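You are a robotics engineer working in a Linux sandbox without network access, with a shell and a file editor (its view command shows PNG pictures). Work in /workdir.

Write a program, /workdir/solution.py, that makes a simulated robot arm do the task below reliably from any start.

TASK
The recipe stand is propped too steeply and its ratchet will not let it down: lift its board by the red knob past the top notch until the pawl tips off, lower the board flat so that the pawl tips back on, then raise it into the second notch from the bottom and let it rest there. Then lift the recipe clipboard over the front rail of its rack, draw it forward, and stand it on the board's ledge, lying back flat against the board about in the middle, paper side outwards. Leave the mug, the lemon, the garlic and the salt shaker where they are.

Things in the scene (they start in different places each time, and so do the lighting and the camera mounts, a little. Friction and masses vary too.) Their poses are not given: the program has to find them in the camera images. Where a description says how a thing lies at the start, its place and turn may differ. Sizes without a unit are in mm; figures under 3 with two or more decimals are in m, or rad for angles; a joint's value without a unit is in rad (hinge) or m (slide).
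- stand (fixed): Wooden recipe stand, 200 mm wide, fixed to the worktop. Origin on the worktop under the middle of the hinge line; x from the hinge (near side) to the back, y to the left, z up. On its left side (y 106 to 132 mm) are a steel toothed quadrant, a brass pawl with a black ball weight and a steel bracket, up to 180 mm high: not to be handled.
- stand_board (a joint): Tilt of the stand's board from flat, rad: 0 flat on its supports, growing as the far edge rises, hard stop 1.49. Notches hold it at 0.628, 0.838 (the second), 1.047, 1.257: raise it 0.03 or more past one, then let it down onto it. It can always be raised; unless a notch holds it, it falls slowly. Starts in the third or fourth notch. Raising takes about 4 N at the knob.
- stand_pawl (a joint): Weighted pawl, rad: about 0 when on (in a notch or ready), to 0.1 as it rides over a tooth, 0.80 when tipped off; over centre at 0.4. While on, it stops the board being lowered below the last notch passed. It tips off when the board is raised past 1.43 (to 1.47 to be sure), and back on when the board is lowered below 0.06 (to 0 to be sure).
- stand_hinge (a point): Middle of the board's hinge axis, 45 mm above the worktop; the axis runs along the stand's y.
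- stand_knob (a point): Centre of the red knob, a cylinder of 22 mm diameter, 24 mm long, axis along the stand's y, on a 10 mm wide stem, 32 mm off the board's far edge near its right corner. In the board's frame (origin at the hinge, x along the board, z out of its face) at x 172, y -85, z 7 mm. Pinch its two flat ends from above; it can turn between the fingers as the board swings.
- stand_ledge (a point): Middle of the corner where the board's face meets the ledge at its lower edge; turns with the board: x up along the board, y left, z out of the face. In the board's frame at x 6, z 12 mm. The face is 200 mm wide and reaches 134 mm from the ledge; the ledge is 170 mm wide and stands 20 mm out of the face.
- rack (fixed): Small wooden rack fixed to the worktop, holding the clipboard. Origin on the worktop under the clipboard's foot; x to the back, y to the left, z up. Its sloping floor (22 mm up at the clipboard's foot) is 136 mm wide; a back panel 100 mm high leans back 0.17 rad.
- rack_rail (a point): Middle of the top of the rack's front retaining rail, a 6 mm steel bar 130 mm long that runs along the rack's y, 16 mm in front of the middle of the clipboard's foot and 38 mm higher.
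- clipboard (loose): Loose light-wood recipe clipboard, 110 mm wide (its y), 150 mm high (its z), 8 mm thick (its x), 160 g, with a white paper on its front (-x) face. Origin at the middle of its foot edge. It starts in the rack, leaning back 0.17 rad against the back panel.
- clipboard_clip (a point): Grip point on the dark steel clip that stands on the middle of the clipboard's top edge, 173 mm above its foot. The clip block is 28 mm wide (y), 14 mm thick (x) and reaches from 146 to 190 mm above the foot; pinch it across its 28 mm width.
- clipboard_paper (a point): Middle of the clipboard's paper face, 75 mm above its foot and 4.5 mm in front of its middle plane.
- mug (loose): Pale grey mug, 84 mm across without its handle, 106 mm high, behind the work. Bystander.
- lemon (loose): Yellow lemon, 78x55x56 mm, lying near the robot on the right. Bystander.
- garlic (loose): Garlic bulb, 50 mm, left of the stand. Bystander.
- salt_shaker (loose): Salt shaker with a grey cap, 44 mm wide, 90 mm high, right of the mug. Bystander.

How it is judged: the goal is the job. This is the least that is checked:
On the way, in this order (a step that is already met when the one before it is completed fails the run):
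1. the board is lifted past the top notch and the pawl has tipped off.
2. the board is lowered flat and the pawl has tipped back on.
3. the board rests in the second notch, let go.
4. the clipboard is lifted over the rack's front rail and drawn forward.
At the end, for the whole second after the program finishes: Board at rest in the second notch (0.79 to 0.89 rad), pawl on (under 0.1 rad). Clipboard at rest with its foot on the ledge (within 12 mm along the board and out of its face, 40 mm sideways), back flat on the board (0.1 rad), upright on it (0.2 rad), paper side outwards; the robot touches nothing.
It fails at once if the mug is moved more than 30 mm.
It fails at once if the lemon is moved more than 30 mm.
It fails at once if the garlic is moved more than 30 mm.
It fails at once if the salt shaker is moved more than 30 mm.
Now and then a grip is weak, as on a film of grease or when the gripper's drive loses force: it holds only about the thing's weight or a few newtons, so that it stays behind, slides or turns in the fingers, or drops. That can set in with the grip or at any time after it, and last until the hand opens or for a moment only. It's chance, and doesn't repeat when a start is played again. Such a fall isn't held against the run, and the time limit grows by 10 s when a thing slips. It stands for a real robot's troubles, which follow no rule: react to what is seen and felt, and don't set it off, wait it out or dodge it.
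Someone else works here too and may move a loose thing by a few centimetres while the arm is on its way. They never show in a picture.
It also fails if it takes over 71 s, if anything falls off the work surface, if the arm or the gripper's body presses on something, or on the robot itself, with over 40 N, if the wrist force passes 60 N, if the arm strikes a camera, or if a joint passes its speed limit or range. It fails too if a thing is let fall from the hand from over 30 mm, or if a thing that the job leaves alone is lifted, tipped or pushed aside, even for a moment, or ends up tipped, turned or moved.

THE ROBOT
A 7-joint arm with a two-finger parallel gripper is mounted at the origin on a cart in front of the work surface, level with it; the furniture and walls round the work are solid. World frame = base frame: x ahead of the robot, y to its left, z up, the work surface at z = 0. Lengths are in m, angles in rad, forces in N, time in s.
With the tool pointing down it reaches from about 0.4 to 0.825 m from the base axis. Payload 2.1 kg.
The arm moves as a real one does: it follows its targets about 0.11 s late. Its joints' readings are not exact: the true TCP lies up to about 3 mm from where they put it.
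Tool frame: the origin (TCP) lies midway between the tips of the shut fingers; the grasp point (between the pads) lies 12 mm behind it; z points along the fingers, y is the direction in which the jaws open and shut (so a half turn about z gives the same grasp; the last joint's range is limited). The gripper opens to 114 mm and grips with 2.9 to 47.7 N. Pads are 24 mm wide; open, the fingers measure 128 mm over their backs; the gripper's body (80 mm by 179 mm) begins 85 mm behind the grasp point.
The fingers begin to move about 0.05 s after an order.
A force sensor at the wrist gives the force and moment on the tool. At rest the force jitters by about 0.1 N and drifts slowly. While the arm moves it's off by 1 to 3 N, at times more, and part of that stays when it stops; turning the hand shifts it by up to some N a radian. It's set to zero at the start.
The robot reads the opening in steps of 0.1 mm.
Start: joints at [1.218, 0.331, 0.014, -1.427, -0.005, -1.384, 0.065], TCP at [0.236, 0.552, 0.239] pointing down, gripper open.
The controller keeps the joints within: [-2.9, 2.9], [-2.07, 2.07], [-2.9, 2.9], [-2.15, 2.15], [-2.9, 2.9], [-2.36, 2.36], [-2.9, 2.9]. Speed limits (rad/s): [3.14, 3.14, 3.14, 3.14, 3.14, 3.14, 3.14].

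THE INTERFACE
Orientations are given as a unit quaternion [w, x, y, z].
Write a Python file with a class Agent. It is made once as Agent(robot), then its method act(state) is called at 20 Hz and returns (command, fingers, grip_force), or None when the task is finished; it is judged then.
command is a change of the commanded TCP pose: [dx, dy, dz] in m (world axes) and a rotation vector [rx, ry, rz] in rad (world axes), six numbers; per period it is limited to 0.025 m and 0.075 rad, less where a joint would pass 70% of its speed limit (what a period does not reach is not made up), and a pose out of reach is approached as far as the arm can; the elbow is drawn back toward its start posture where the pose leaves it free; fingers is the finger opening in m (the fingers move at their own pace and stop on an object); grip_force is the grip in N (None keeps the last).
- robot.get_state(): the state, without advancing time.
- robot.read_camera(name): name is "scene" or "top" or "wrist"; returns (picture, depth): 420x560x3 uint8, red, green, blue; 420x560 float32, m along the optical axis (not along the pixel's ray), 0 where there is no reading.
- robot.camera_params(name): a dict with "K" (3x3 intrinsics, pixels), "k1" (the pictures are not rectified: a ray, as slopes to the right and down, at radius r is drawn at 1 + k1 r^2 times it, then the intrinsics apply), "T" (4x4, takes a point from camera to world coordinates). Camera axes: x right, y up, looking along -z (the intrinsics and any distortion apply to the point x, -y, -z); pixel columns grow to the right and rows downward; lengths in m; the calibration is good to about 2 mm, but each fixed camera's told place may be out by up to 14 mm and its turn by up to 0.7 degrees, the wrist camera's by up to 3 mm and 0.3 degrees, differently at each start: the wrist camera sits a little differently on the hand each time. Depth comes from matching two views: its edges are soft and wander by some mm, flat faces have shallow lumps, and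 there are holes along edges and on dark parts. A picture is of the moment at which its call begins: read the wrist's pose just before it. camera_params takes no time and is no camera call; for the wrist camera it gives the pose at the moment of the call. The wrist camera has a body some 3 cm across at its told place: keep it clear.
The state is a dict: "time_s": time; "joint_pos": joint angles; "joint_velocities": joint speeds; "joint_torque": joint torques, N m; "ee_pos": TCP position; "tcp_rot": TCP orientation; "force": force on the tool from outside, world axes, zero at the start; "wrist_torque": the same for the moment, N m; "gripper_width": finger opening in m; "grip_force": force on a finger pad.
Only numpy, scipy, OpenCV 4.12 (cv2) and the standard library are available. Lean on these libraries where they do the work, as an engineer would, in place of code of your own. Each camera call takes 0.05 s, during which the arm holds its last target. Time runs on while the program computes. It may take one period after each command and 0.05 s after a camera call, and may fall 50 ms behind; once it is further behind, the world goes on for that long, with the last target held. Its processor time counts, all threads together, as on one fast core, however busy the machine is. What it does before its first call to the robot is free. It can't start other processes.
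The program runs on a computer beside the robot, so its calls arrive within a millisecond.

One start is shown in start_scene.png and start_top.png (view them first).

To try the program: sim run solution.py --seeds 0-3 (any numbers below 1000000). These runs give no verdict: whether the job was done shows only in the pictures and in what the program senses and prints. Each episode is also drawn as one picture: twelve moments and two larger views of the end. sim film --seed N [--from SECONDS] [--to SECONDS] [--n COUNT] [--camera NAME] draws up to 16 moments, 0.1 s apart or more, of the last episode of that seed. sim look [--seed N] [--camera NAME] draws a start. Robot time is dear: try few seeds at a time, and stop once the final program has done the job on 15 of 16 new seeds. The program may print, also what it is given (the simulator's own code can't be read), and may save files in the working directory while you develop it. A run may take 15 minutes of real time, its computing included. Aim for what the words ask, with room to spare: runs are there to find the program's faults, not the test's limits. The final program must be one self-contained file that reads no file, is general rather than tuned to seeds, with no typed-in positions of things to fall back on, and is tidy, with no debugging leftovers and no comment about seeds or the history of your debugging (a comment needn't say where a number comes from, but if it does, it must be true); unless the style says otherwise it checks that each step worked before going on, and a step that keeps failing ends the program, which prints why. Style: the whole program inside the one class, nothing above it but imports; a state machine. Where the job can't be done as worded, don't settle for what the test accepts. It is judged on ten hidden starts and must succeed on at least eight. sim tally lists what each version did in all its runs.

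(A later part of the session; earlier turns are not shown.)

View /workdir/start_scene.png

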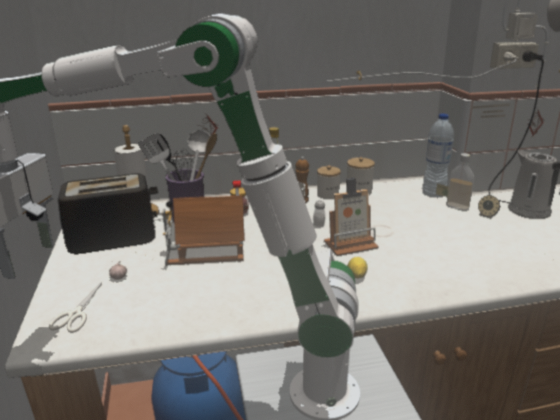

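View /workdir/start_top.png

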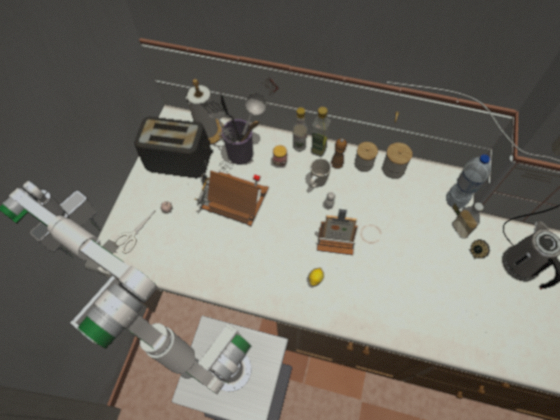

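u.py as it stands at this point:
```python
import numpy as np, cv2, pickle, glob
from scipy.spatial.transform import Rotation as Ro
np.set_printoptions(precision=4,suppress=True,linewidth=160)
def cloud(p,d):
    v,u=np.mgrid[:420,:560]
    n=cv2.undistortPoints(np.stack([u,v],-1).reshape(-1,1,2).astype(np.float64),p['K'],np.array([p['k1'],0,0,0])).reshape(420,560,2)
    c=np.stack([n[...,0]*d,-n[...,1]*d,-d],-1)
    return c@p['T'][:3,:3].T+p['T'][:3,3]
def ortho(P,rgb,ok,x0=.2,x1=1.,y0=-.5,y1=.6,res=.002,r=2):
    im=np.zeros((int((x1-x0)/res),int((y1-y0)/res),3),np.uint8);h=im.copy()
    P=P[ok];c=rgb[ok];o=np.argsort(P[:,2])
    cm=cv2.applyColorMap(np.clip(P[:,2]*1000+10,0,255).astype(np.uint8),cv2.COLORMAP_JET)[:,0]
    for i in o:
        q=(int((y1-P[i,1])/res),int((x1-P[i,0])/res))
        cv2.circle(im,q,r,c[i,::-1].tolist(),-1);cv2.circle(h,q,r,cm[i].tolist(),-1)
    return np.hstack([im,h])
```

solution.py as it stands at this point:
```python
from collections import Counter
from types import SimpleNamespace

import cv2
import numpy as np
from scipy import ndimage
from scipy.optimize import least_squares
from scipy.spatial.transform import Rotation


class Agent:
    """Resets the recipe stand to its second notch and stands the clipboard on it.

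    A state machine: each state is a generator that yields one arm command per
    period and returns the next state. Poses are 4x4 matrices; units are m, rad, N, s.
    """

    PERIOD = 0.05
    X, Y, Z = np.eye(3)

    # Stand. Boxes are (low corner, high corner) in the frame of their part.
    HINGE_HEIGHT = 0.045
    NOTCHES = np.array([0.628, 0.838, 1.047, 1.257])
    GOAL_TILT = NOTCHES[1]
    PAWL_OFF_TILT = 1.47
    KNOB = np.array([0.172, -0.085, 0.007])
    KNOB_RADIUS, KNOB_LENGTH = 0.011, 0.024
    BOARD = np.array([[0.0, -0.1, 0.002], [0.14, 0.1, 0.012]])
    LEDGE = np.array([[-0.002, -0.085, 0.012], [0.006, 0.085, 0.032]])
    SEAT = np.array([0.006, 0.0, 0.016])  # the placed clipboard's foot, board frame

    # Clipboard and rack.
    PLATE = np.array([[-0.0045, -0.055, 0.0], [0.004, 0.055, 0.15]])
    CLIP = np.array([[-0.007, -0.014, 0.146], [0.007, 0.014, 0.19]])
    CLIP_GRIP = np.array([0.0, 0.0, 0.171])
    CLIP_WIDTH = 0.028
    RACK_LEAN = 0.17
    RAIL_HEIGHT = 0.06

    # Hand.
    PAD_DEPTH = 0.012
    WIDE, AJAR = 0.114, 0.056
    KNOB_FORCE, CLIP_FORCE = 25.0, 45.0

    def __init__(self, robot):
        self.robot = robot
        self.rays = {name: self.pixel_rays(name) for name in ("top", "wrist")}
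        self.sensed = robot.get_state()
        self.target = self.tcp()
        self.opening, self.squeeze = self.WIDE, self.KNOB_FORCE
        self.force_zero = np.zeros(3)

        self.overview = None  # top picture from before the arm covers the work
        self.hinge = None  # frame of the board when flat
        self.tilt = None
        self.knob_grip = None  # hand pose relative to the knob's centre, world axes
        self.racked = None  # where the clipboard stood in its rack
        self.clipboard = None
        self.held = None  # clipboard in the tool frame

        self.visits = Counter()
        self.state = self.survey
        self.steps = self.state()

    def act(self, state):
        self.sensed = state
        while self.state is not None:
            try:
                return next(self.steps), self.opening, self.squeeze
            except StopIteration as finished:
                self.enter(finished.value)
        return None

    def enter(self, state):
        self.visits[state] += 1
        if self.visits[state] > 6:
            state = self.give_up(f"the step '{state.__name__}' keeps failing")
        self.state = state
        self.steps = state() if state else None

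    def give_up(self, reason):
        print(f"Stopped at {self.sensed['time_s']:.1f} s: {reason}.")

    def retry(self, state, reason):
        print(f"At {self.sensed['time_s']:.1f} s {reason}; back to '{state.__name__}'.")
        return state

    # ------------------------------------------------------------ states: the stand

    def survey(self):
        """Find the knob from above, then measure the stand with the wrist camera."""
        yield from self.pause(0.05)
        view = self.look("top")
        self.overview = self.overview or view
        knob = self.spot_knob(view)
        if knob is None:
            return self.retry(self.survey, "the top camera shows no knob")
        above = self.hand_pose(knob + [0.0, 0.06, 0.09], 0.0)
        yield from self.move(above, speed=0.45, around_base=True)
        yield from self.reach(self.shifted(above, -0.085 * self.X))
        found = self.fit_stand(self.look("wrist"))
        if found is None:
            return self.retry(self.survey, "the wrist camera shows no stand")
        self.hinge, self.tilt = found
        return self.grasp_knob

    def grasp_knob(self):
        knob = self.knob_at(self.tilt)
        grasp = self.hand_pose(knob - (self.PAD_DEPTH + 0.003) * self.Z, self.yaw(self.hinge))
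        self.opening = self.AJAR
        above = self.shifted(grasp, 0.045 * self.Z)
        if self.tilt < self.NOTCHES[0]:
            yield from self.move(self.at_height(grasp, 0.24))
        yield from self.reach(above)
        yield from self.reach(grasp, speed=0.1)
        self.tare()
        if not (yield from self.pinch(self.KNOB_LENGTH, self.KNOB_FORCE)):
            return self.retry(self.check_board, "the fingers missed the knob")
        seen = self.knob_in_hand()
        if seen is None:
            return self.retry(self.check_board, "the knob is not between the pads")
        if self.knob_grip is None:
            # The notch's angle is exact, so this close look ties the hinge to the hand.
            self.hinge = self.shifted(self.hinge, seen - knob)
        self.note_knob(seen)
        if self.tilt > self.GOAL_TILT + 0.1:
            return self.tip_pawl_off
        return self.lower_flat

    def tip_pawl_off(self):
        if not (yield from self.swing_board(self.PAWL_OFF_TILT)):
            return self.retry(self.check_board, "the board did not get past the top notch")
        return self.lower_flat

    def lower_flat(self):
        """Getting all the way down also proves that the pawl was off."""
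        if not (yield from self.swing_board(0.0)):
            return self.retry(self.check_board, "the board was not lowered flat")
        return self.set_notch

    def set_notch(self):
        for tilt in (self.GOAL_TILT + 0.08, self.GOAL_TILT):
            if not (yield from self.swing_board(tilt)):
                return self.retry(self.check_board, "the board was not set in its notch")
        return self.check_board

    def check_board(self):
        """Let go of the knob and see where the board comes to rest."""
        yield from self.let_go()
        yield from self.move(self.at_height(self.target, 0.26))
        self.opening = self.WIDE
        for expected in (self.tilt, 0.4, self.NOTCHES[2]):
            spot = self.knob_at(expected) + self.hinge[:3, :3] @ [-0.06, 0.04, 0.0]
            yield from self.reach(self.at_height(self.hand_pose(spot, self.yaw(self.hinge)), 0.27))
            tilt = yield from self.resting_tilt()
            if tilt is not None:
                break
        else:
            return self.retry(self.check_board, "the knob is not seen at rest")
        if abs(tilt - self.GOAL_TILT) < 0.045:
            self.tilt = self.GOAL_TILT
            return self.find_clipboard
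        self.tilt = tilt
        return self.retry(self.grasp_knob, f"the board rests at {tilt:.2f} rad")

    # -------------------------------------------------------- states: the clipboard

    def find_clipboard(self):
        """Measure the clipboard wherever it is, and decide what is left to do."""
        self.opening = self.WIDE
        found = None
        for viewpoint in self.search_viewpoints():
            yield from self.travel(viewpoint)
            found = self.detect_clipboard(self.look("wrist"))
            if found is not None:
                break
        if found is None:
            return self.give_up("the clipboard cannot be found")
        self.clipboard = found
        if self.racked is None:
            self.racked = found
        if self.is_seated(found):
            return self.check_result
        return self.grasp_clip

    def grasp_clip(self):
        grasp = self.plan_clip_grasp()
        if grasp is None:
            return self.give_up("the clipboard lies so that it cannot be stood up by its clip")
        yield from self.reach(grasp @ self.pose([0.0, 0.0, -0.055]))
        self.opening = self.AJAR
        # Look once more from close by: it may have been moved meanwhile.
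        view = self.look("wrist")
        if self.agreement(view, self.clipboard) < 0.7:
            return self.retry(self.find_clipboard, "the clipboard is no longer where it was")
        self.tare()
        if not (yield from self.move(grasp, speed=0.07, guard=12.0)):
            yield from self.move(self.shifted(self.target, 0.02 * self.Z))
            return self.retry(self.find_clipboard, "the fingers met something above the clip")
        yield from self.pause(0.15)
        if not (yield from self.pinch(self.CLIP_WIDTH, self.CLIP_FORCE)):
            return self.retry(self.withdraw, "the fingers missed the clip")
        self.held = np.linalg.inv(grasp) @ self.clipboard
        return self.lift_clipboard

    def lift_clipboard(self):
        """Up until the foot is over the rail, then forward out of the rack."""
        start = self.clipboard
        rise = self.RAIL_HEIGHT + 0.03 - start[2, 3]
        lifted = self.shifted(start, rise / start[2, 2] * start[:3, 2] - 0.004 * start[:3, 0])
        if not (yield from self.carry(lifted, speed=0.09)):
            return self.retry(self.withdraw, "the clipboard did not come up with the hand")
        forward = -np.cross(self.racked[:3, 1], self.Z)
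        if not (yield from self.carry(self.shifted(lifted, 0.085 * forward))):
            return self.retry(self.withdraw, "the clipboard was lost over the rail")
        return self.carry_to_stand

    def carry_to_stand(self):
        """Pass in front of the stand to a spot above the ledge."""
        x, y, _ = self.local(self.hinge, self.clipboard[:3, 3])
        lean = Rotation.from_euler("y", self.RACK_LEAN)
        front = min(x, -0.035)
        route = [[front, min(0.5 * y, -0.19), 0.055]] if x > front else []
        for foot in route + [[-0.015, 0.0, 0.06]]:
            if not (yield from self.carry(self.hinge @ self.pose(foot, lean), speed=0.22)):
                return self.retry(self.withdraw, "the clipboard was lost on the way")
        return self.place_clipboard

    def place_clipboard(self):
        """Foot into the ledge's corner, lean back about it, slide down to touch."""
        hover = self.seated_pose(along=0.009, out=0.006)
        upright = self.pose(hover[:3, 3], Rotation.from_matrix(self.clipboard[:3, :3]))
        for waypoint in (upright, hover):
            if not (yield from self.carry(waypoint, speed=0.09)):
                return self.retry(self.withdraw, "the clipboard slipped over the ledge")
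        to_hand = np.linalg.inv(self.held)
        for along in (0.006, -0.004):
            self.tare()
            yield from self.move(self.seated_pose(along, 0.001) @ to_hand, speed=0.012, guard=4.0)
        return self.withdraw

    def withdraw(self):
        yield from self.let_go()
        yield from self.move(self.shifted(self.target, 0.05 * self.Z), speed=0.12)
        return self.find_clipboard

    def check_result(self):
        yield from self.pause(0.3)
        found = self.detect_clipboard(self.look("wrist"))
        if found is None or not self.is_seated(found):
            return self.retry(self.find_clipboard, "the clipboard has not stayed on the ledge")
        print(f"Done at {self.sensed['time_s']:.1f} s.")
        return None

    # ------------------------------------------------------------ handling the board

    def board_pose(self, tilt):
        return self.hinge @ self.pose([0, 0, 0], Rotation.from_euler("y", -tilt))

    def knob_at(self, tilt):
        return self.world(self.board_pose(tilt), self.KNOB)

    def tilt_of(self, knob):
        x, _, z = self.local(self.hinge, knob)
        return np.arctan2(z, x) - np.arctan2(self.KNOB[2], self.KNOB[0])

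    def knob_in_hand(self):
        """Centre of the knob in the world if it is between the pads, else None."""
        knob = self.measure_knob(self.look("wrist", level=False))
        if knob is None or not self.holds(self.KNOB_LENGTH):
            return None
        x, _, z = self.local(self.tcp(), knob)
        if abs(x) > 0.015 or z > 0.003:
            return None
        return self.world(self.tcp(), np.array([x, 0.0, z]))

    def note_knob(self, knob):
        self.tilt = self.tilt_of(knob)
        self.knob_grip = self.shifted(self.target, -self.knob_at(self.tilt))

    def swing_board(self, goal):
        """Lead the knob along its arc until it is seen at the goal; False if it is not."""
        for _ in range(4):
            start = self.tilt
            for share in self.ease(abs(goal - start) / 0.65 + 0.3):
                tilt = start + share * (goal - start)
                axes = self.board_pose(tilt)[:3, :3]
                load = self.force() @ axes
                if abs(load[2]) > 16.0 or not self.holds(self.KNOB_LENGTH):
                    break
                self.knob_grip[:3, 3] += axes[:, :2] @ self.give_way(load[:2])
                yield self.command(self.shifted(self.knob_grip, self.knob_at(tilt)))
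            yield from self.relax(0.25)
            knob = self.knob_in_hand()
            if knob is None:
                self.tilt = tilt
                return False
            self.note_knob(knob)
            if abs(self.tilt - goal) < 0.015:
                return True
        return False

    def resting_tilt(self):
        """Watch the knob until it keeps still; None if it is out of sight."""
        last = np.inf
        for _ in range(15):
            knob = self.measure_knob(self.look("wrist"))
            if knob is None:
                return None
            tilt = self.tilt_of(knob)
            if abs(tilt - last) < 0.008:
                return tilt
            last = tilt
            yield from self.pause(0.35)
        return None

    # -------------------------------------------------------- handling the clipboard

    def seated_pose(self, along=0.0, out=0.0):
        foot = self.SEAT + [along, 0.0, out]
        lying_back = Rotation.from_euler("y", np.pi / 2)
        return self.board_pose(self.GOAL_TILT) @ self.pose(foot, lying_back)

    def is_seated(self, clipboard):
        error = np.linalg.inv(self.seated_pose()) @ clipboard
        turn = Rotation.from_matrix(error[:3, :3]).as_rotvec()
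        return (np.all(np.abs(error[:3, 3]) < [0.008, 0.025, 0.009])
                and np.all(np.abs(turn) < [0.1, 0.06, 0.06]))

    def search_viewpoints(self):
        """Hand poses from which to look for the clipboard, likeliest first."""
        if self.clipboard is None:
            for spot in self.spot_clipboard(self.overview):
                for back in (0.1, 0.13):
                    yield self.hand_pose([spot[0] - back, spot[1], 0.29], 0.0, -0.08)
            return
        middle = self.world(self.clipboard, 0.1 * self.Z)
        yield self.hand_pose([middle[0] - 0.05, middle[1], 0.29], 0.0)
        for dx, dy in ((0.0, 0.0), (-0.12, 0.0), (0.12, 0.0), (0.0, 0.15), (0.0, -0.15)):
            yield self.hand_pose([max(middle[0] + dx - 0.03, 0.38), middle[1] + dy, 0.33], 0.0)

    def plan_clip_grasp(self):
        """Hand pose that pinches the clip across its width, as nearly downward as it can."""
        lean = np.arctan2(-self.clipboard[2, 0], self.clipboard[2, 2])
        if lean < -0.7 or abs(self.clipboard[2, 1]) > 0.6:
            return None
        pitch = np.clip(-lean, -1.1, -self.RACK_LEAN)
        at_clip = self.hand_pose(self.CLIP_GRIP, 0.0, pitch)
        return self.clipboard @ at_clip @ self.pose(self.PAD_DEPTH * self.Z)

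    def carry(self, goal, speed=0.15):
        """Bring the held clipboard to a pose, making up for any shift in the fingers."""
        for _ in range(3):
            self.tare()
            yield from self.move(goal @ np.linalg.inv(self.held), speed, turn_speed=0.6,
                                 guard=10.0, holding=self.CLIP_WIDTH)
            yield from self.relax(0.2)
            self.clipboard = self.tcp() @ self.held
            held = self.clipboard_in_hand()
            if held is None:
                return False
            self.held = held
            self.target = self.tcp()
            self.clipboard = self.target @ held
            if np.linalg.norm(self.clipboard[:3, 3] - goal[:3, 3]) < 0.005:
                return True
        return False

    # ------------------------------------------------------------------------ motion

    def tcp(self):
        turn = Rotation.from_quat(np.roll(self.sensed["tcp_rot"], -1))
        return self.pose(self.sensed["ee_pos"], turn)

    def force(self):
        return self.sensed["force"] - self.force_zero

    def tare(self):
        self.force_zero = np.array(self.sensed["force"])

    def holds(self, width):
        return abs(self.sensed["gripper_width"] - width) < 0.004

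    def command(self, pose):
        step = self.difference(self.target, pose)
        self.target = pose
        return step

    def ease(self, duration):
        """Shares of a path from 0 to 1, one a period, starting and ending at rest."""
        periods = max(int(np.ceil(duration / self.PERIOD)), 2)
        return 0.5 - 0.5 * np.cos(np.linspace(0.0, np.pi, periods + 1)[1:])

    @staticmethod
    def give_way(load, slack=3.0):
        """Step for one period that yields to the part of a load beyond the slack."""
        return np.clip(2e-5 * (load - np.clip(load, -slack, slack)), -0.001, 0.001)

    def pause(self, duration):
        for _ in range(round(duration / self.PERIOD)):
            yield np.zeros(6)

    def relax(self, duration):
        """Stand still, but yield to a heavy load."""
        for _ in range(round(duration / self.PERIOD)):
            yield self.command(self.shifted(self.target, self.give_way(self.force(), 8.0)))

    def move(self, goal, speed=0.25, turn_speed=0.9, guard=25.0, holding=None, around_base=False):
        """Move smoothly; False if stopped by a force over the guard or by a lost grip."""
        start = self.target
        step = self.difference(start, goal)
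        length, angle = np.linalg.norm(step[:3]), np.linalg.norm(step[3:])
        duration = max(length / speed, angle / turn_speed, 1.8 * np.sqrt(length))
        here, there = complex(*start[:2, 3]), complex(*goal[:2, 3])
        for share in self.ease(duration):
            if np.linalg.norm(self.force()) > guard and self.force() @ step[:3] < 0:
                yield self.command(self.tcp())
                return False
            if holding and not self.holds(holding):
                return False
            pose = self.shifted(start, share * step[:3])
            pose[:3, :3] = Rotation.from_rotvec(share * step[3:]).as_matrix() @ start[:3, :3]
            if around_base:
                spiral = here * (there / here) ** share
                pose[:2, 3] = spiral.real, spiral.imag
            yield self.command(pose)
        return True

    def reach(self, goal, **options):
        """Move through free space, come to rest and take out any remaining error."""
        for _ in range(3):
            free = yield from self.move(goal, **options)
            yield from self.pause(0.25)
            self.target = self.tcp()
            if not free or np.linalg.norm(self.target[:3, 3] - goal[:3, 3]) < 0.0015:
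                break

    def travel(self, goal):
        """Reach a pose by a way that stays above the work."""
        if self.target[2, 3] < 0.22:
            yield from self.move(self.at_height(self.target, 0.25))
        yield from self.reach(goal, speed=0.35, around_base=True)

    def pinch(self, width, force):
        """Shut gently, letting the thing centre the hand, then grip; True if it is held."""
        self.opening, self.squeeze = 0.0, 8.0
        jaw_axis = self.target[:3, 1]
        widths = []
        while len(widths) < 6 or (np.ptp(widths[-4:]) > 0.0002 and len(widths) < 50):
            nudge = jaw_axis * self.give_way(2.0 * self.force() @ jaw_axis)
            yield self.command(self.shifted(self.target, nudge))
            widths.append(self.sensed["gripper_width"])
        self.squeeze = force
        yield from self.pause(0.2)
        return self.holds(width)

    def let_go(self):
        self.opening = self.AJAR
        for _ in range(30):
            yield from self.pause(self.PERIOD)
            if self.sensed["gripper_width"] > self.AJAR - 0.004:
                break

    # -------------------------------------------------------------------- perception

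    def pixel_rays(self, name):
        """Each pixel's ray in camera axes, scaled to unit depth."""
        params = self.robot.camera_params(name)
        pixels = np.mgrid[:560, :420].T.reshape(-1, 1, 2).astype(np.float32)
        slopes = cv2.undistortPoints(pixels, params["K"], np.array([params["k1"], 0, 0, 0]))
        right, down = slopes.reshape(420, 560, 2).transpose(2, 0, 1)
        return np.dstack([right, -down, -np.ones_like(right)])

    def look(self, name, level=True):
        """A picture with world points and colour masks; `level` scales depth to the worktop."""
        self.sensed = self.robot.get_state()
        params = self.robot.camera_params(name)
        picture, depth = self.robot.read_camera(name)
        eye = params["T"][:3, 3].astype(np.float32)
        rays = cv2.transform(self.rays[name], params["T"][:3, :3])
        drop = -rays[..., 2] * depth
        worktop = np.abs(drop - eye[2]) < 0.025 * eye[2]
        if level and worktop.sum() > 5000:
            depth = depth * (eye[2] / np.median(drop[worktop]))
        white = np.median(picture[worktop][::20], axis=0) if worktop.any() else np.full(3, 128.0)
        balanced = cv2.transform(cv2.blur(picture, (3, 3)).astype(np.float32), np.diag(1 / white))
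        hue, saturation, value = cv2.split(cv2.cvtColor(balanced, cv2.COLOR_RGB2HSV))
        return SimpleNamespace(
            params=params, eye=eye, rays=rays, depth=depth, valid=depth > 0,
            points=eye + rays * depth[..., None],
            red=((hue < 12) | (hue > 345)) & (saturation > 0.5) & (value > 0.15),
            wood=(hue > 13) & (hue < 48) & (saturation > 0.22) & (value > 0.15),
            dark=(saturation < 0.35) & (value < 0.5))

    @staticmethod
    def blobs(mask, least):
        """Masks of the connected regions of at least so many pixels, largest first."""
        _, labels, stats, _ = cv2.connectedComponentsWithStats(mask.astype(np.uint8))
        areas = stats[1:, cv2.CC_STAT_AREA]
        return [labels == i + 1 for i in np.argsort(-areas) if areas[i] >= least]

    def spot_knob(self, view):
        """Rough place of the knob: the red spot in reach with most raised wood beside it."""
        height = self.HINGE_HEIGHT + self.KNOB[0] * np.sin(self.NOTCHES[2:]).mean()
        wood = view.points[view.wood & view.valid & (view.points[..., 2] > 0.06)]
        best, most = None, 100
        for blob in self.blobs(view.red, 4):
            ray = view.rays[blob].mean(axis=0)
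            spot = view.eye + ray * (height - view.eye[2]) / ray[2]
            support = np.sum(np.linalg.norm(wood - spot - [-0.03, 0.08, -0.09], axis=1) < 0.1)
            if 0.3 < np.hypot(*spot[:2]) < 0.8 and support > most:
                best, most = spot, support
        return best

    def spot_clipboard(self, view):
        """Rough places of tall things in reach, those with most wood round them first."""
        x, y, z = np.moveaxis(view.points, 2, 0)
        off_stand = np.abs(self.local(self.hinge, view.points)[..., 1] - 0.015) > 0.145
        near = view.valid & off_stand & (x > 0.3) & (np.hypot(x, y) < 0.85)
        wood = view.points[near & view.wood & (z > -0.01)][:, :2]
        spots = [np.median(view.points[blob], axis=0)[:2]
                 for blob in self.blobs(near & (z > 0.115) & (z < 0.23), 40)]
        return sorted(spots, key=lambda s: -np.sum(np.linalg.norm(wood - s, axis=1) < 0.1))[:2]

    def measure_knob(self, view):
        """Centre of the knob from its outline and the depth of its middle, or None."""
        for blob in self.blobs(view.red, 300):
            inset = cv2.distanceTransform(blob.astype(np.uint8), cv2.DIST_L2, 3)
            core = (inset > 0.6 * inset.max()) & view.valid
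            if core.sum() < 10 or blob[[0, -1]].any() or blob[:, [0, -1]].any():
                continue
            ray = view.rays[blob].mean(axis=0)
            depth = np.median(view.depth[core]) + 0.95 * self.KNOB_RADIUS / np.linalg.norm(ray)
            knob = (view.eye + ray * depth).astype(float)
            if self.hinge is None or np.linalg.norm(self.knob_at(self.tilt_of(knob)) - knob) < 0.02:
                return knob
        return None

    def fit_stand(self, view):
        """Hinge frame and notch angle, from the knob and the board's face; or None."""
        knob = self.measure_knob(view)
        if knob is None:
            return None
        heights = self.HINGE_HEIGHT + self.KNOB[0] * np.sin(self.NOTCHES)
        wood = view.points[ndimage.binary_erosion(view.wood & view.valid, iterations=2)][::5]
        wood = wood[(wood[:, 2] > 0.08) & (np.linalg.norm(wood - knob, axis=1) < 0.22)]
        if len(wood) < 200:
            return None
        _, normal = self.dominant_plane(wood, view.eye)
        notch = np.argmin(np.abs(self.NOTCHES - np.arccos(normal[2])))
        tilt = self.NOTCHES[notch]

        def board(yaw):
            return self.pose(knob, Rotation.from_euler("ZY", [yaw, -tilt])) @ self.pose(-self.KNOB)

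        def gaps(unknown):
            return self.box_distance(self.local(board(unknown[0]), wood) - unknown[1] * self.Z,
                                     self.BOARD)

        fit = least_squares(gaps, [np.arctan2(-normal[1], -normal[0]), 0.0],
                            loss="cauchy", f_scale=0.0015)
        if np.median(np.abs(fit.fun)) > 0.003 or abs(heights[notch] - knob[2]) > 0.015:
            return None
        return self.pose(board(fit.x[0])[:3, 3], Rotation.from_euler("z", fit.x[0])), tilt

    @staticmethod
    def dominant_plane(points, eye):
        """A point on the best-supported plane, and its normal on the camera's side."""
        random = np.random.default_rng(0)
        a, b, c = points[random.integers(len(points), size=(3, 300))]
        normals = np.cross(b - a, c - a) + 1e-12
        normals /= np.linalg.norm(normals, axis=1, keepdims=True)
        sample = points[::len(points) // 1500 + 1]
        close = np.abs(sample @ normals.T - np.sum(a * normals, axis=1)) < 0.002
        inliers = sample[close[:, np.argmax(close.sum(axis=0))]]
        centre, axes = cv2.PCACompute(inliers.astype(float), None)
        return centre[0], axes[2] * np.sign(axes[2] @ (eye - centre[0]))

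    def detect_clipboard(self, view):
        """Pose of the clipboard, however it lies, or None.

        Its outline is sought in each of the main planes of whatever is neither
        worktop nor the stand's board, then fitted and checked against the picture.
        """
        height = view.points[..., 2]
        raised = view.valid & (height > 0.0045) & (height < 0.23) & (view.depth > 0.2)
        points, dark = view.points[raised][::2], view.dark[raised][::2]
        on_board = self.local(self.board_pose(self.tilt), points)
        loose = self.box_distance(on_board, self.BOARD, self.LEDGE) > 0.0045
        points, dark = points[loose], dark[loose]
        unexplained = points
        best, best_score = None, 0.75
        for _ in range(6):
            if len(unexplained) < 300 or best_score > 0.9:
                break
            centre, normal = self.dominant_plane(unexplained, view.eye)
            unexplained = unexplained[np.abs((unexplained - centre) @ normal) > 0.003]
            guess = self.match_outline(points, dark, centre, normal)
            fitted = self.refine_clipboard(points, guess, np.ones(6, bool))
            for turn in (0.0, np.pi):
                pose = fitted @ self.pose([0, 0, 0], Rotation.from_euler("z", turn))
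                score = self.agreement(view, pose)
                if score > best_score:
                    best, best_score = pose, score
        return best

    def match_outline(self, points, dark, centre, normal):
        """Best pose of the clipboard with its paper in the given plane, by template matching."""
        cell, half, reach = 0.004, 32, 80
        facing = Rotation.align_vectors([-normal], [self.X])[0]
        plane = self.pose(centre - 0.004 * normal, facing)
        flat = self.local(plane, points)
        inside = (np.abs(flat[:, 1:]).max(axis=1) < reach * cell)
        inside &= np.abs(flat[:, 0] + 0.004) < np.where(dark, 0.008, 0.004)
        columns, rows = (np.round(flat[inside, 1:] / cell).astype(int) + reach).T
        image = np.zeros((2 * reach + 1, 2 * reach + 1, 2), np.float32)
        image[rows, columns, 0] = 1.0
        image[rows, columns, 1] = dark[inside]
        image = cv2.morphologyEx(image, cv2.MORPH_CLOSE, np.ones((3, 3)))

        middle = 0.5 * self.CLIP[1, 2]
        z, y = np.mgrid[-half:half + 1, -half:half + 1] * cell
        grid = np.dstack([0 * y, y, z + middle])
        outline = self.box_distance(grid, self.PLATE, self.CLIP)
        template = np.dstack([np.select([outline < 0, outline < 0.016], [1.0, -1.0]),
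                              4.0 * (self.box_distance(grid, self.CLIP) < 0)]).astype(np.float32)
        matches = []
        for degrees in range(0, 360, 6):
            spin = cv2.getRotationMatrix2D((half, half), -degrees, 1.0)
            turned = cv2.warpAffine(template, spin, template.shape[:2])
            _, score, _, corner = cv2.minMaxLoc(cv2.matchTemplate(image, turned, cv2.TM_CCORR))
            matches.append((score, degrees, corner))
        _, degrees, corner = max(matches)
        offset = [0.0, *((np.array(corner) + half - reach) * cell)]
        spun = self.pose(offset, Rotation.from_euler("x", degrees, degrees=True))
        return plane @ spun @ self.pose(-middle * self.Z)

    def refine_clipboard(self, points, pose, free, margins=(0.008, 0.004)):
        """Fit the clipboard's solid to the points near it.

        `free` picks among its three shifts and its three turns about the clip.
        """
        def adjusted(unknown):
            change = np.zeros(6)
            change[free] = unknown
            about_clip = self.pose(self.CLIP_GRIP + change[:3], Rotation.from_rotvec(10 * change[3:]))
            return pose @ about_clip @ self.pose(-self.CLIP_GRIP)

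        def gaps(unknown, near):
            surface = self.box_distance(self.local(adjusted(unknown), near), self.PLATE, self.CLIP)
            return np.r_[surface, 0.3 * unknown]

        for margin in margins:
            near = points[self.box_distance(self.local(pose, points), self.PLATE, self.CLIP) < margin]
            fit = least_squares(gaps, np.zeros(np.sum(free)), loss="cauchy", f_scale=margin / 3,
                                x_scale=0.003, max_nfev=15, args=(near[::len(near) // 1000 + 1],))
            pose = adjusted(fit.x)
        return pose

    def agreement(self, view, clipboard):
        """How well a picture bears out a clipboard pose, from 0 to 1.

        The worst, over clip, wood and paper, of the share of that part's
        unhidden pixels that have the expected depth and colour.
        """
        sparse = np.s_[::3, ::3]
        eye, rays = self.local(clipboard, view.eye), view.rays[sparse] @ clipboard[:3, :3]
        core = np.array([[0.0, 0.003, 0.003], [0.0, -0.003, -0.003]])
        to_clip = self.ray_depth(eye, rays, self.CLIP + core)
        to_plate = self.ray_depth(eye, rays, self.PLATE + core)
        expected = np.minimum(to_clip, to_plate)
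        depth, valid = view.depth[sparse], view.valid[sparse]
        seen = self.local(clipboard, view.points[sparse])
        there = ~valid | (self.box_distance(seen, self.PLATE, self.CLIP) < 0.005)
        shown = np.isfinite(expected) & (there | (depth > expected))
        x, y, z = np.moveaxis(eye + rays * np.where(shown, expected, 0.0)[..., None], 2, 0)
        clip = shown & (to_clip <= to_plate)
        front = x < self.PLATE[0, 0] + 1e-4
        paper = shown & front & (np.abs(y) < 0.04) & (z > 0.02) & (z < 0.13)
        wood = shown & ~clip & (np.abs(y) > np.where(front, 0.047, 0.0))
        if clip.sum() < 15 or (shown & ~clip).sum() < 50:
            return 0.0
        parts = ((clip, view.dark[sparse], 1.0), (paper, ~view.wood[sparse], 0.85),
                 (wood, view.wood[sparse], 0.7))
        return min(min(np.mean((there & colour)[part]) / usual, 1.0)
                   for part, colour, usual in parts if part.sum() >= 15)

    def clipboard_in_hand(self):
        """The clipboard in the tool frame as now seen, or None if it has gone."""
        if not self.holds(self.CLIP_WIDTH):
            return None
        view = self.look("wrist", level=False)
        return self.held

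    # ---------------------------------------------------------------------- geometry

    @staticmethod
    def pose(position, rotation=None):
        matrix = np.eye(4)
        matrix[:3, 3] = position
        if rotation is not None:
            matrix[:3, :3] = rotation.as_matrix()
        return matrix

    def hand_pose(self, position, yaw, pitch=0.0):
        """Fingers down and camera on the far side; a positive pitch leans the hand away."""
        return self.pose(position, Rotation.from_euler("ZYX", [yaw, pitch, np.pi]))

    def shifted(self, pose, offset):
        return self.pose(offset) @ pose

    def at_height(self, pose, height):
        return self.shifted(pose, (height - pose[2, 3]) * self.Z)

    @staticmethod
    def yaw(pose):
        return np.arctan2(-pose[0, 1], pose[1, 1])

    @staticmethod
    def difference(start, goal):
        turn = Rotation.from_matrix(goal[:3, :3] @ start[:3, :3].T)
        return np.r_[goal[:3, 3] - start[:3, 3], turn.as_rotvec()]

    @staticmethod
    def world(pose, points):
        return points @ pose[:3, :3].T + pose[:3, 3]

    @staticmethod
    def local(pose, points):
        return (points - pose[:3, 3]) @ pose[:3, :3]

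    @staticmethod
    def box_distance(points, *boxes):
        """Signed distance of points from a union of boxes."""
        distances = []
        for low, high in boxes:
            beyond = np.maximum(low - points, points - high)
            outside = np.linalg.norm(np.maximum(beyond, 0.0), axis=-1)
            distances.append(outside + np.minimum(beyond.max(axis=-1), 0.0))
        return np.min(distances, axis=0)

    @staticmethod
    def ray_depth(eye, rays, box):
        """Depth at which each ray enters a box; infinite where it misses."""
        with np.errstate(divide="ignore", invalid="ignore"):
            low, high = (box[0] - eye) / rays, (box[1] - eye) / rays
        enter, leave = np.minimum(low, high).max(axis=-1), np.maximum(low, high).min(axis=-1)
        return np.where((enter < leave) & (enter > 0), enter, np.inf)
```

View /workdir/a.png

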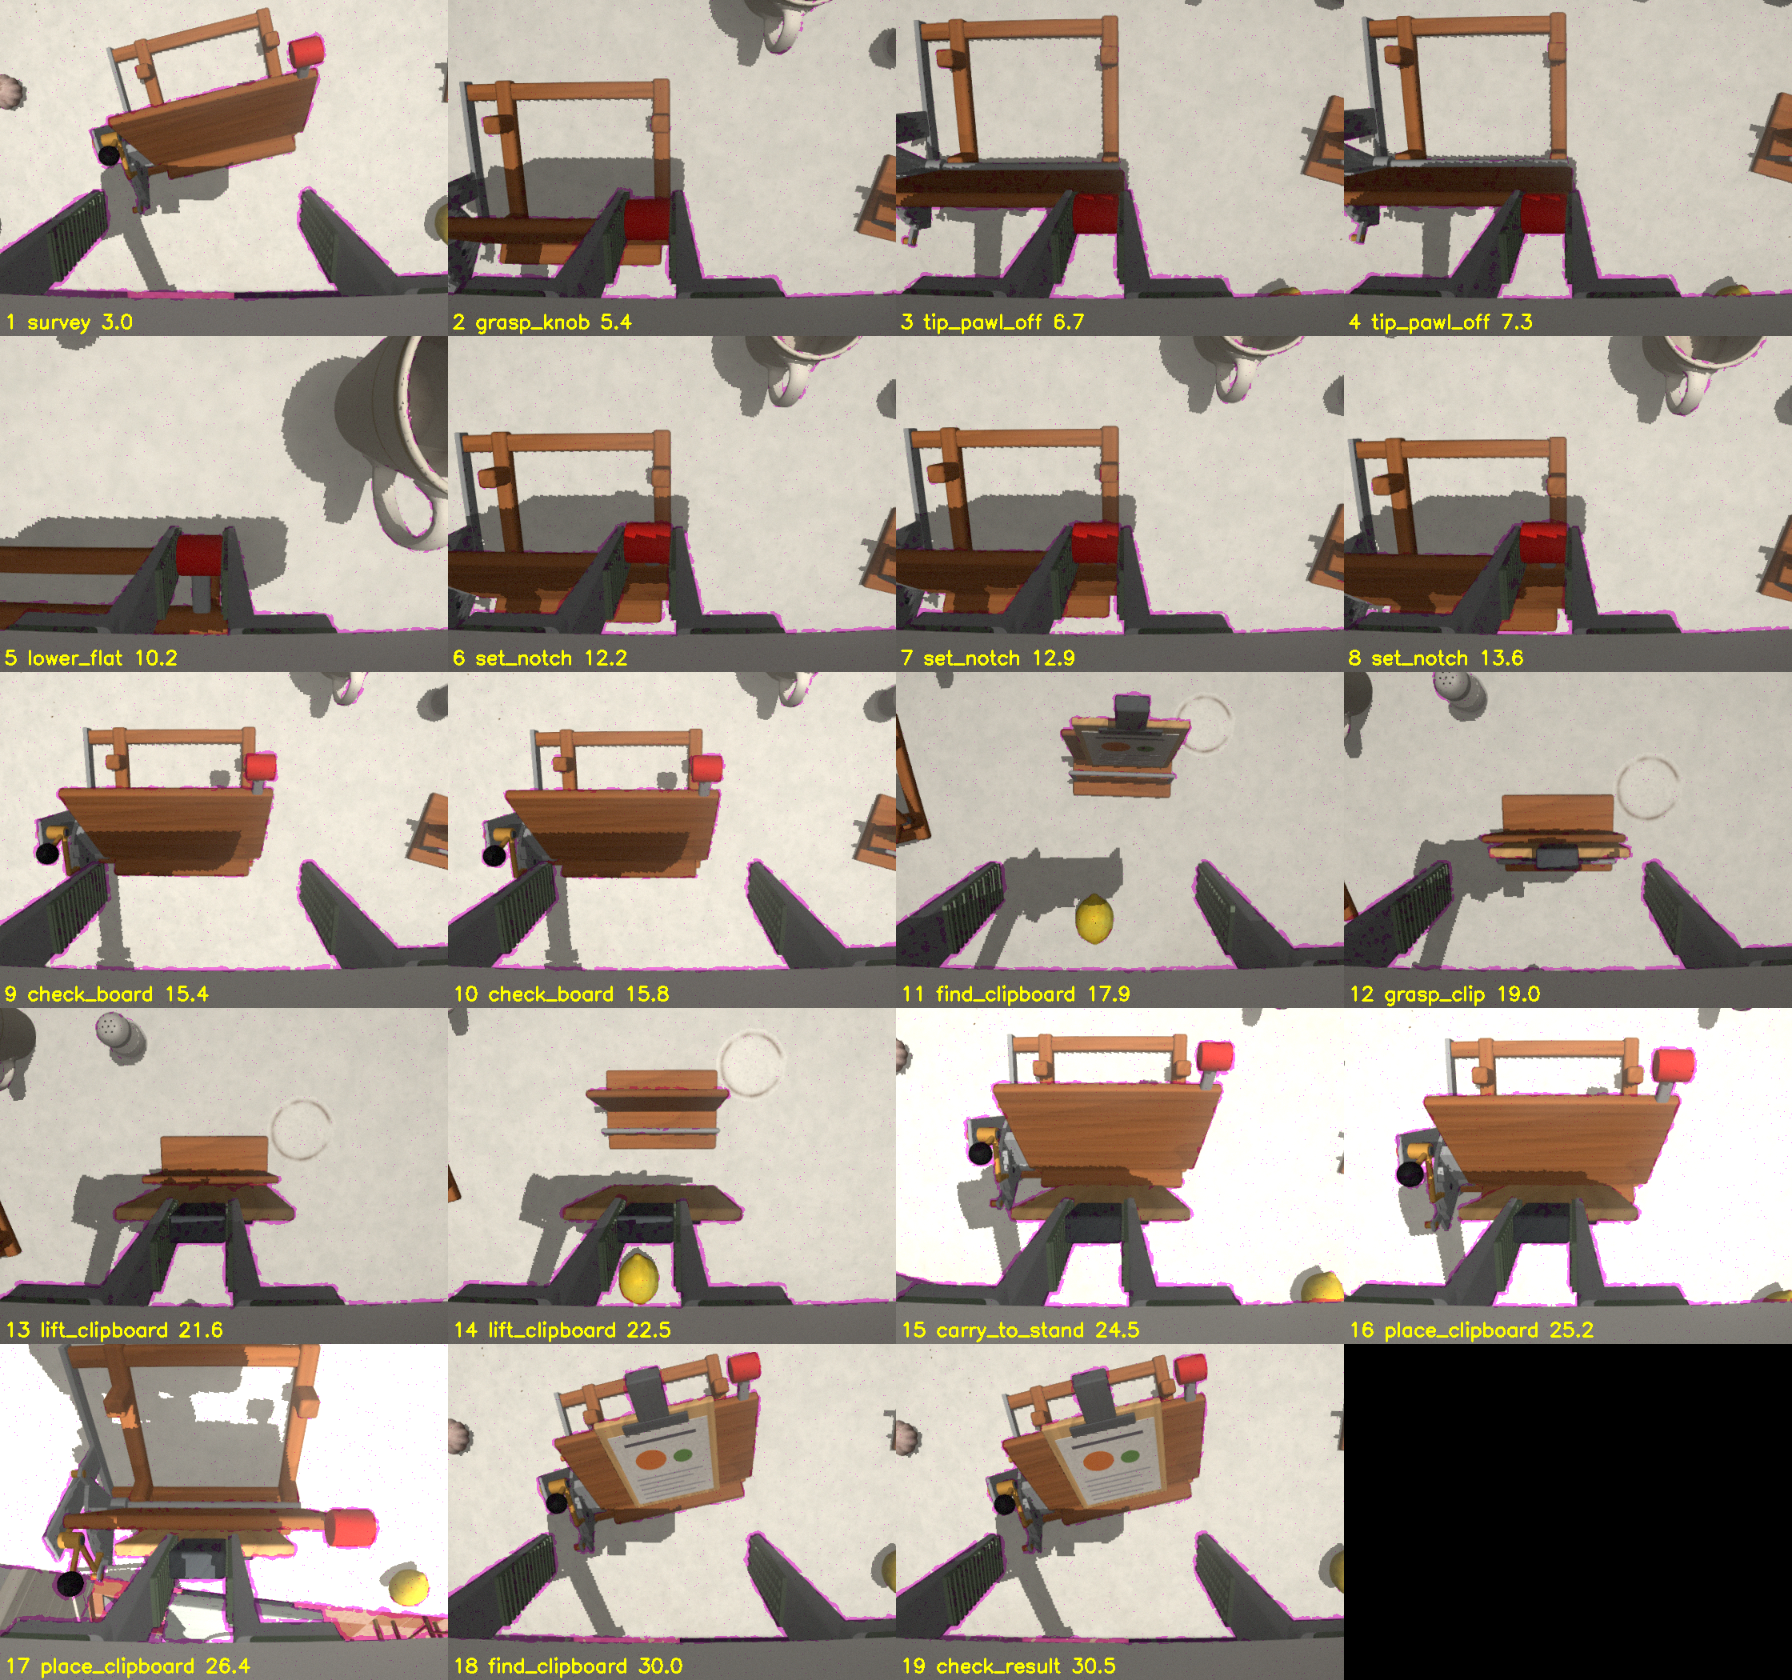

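```bash
cd /workdir; cat > ed.py <<'E'
import re
def load(): return open('solution.py').read()
def rep(s,a,b):
    assert s.count(a)==1,(s.count(a),a); return s.replace(a,b)
def meth(s,name,new):
    m=re.search(r'    def %s\(.*?(?=\n    (def |@|# ---)|\Z)'%name,s,re.S); return s[:m.start()]+new.lstrip('\n')+s[m.end():]
def save(s): open('solution.py','w').write(s)
E
cat > e1.py <<'E'
from ed import *
s=load()
s=meth(s,'clipboard_in_hand','''
    def clipboard_in_hand(self):
        """The clipboard in the tool frame as now seen, or None if it has gone."""
        if not self.holds(self.CLIP_WIDTH):
            return None
        view = self.look("wrist", level=False)
        candidates = view.valid & (view.wood | view.dark)
        points, dark = view.points[candidates], view.dark[candidates]
        in_tool = self.local(self.tcp(), points)
        across, distance = np.abs(in_tool[:, 1]), np.linalg.norm(in_tool[:, ::2], axis=1)
        clip = dark & (across < 0.009) & (distance < 0.045)
        plate = ~dark & (across > 0.026) & (across < 0.054) & (distance < 0.19)
        points = points[clip | plate]
        points = self.local(self.tcp(), points[self.is_loose(points)])
        if len(points) < 100:
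            return None
        sample = points[::len(points) // 400 + 1]

        def support(pose):
            return np.sum(np.exp(-(self.clipboard_distance(pose, sample) / 0.003) ** 2))

        slipped = [self.nudged(self.held, [0.0, 0.0, -slide, 0.0, turn, 0.0])
                   for slide in np.linspace(-0.008, 0.024, 9) for turn in np.linspace(-0.8, 0.8, 41)]
        return self.refine_clipboard(points, max(slipped, key=support), free=[0, 2, 4])
''')
s=meth(s,'refine_clipboard','''
    def refine_clipboard(self, points, pose, free=range(6)):
        """Fit the clipboard's solid to the points near it; `free` picks the ways it may move."""
        basis = np.diag([1.0, 1.0, 1.0, 10.0, 10.0, 10.0])[list(free)]

        def gaps(unknown, start, near):
            return np.r_[self.clipboard_distance(self.nudged(start, unknown @ basis), near),
                         0.3 * unknown]

        for margin in (0.009, 0.005, 0.004):
            near = points[self.clipboard_distance(pose, points) < margin]
            fit = least_squares(gaps, np.zeros(len(basis)), loss="soft_l1", f_scale=margin / 3,
                                x_scale=0.003, ftol=1e-3, max_nfev=15,
                                args=(pose, near[::len(near) // 1000 + 1]))
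            pose = self.nudged(pose, fit.x @ basis)
        return pose

    def nudged(self, clipboard, change):
        """A clipboard pose after three shifts and three turns about its clip."""
        about_clip = self.pose(self.CLIP_GRIP + change[:3], Rotation.from_rotvec(change[3:]))
        return clipboard @ about_clip @ self.pose(-self.CLIP_GRIP)

    def clipboard_distance(self, clipboard, points):
        return self.box_distance(self.local(clipboard, points), self.PLATE, self.CLIP)

    def is_loose(self, points):
        """Which points belong to neither the worktop nor the stand's board."""
        on_board = self.local(self.board_pose(self.tilt), points)
        return np.minimum(self.box_distance(on_board, self.BOARD, self.LEDGE), points[:, 2]) > 0.0045
''')
s=rep(s,'''        on_board = self.local(self.board_pose(self.tilt), points)
        loose = self.box_distance(on_board, self.BOARD, self.LEDGE) > 0.0045
''','''        loose = self.is_loose(points)
''')
s=rep(s,"guess, np.ones(6, bool))","guess)")
s=rep(s,"self.knob_grip = self.shifted(self.target, -self.knob_at(self.tilt))","self.knob_grip = self.sensed[\"ee_pos\"] - self.knob_at(self.tilt)")
s=rep(s,"# hand pose relative to the knob's centre, world axes","# TCP relative to the held knob's centre, world axes")
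s=rep(s,'''                self.knob_grip[:3, 3] += axes[:, :2] @ self.give_way(load[:2])
                yield self.command(self.shifted(self.knob_grip, self.knob_at(tilt)))
            yield from self.relax(0.25)
''','''                self.knob_grip += axes[:, :2] @ self.give_way(load[:2])
                spot = self.knob_at(tilt) + self.knob_grip
                yield self.command(self.hand_pose(spot, self.yaw(self.hinge)))
            yield from self.relax(0.3)
''')
s=rep(s,'''self.holds(self.KNOB_LENGTH):
                    break
''','''self.holds(self.KNOB_LENGTH):
                    yield self.command(self.tcp())
                    break
''')
s=rep(s,"def give_way(load, slack=3.0)","def give_way(load, slack=2.0)")
s=meth(s,'carry','''
    def carry(self, goal, speed=0.12):
        """Bring the held clipboard to a pose, making up for any shift in the fingers."""
        for _ in range(3):
            self.tare()
            yield from self.move(goal @ np.linalg.inv(self.held), speed, turn_speed=0.45,
                                 guard=10.0, carrying=True)
            self.clipboard = self.tcp() @ self.held
            yield from self.relax(0.2)
            held = self.clipboard_in_hand()
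            if held is None:
                return False
            if np.linalg.norm(held[:3, 3] - self.held[:3, 3]) > 0.004:
                self.held = held
            self.clipboard = self.tcp() @ self.held
            if np.linalg.norm(self.clipboard[:3, 3] - goal[:3, 3]) < 0.007:
                return True
        return False
''')
s=meth(s,'move','''
    def move(self, goal, speed=0.25, turn_speed=0.9, guard=25.0, carrying=False, around_base=False):
        """Move smoothly; False if stopped by a force over the guard or by a lost grip.

        When carrying, it is the clipboard's foot that goes in a straight line.
        """
        lead = self.held if carrying else np.eye(4)
        start, goal = self.target @ lead, goal @ lead
        step = self.difference(start, goal)
        length, angle = np.linalg.norm(step[:3]), np.linalg.norm(step[3:])
        duration = max(length / speed, angle / turn_speed, 2.4 * np.sqrt(length))
        here, there = complex(*start[:2, 3]), complex(*goal[:2, 3])
        for share in self.ease(duration):
            if np.linalg.norm(self.force()) > guard and self.force() @ step[:3] < 0:
                yield self.command(self.tcp())
                return False
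            if carrying and not self.holds(self.CLIP_WIDTH):
                return False
            pose = self.shifted(start, share * step[:3])
            pose[:3, :3] = Rotation.from_rotvec(share * step[3:]).as_matrix() @ start[:3, :3]
            if around_base:
                spiral = here * (there / here) ** share
                pose[:2, 3] = spiral.real, spiral.imag
            yield self.command(pose @ np.linalg.inv(lead))
        return True
''')
s=meth(s,'reach','''
    def reach(self, goal, **options):
        """Move through free space and come to rest at the goal; True if it got there."""
        for _ in range(2):
            if not (yield from self.move(goal, **options)):
                return False
            yield from self.pause(0.2)
            for _ in range(14):
                yield from self.pause(self.PERIOD)
                if np.linalg.norm(self.sensed["ee_pos"] - goal[:3, 3]) < 0.0015:
                    return True
            # The controller has dropped part of the move: count from where the arm is.
            self.target = self.tcp()
        return False
''')
s=rep(s,"speed=0.22","speed=0.17")
save(s)
E
python3 e1.py
cat > off.py <<'E'
from u import *
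import sys,time
from solution import Agent
def pp(T): return None if T is None else np.r_[T[:3,3],Ro.from_matrix(T[:3,:3]).as_euler('ZXY')]
class R:
    def get_state(s):return s.i['st']
    def camera_params(s,n):return s.i['p'] if s.i['name']==n else [i for i in s.ims if i['name']==n][0]['p']
    def read_camera(s,n):return s.i['im'],s.i['d']
def each(f):
    log,ims=pickle.load(open(f,'rb'));r=R();r.ims=ims;r.i=ims[0];a=Agent(r)
    for k,i in enumerate(ims):
        r.i=i;a.sensed=i['st'];vars(a).update(i['mem']);yield k,i,a
if __name__=='__main__':
  for f in sys.argv[1:]:
    for k,i,a in each(f):
        t=time.process_time()
        if i['state'] in('lift_clipboard','carry_to_stand','place_clipboard'):
            o=a.clipboard_in_hand();print(k,i['state'],o is not None and pp(np.linalg.inv(a.held)@o),round(time.process_time()-t,2))
        if i['state'] in('find_clipboard','check_result'):
            v=a.look('wrist');o=a.detect_clipboard(v);print(k,i['state'],pp(o),o is not None and a.agreement(v,o))
        if i['state']=='grasp_clip':
            v=a.look('wrist');print(k,'pre',[round(a.agreement(v,a.clipboard@a.pose([0,y,0])),2) for y in (0,.005,-.005,.01,-.01,.015)])
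E
python3 off.py d/r_*
```

```text
10 find_clipboard [ 0.56   -0.3377  0.0212  0.0877 -0.0011  0.1807] 0.958041958041958
11 pre [np.float64(1.0), np.float64(0.8), np.float64(0.99), np.float64(0.61), np.float64(0.83), np.float64(0.42)]
12 lift_clipboard [ 0.0023 -0.      0.0018 -0.      0.     -0.0126] 0.06
13 lift_clipboard [ 0.0048  0.      0.0006 -0.      0.     -0.0288] 0.06
14 carry_to_stand [ 0.0099  0.     -0.0033 -0.      0.     -0.0599] 0.06
15 carry_to_stand [ 0.0097  0.     -0.0033 -0.      0.     -0.0583] 0.06
16 place_clipboard [ 0.0089  0.     -0.0034 -0.      0.     -0.0543] 0.06
17 place_clipboard [ 0.0035  0.     -0.0036 -0.      0.     -0.0229] 0.22
18 find_clipboard [ 0.4735  0.0205  0.06   -0.2283 -0.0023  0.7437] 1.0
19 check_result [ 0.4739  0.0225  0.06   -0.2336 -0.0007  0.7446] 1.0
11 find_clipboard [ 0.5577 -0.2539  0.021  -0.0387  0.0154  0.1774] 0.9631901840490797
12 pre [np.float64(0.98), np.float64(0.85), np.float64(0.93), np.float64(0.67), np.float64(0.74), np.float64(0.48)]
13 lift_clipboard [ 0.0022 -0.      0.0022 -0.      0.     -0.0103] 0.06
14 lift_clipboard [ 0.0023  0.      0.0023 -0.      0.     -0.011 ] 0.06
15 carry_to_stand [ 0.0018  0.      0.0024 -0.      0.     -0.0079] 0.06
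16 place_clipboard [ 0.0021  0.      0.0024 -0.      0.     -0.0093] 0.06
17 place_clipboard [ 0.003   0.      0.0023 -0.      0.     -0.0143] 0.06
18 find_clipboard [0.4563 0.1348 0.0596 0.2229 0.     0.743 ] 1.0
19 check_result [ 0.4568  0.1341  0.0598  0.2253 -0.0059  0.7417] 1.0
```

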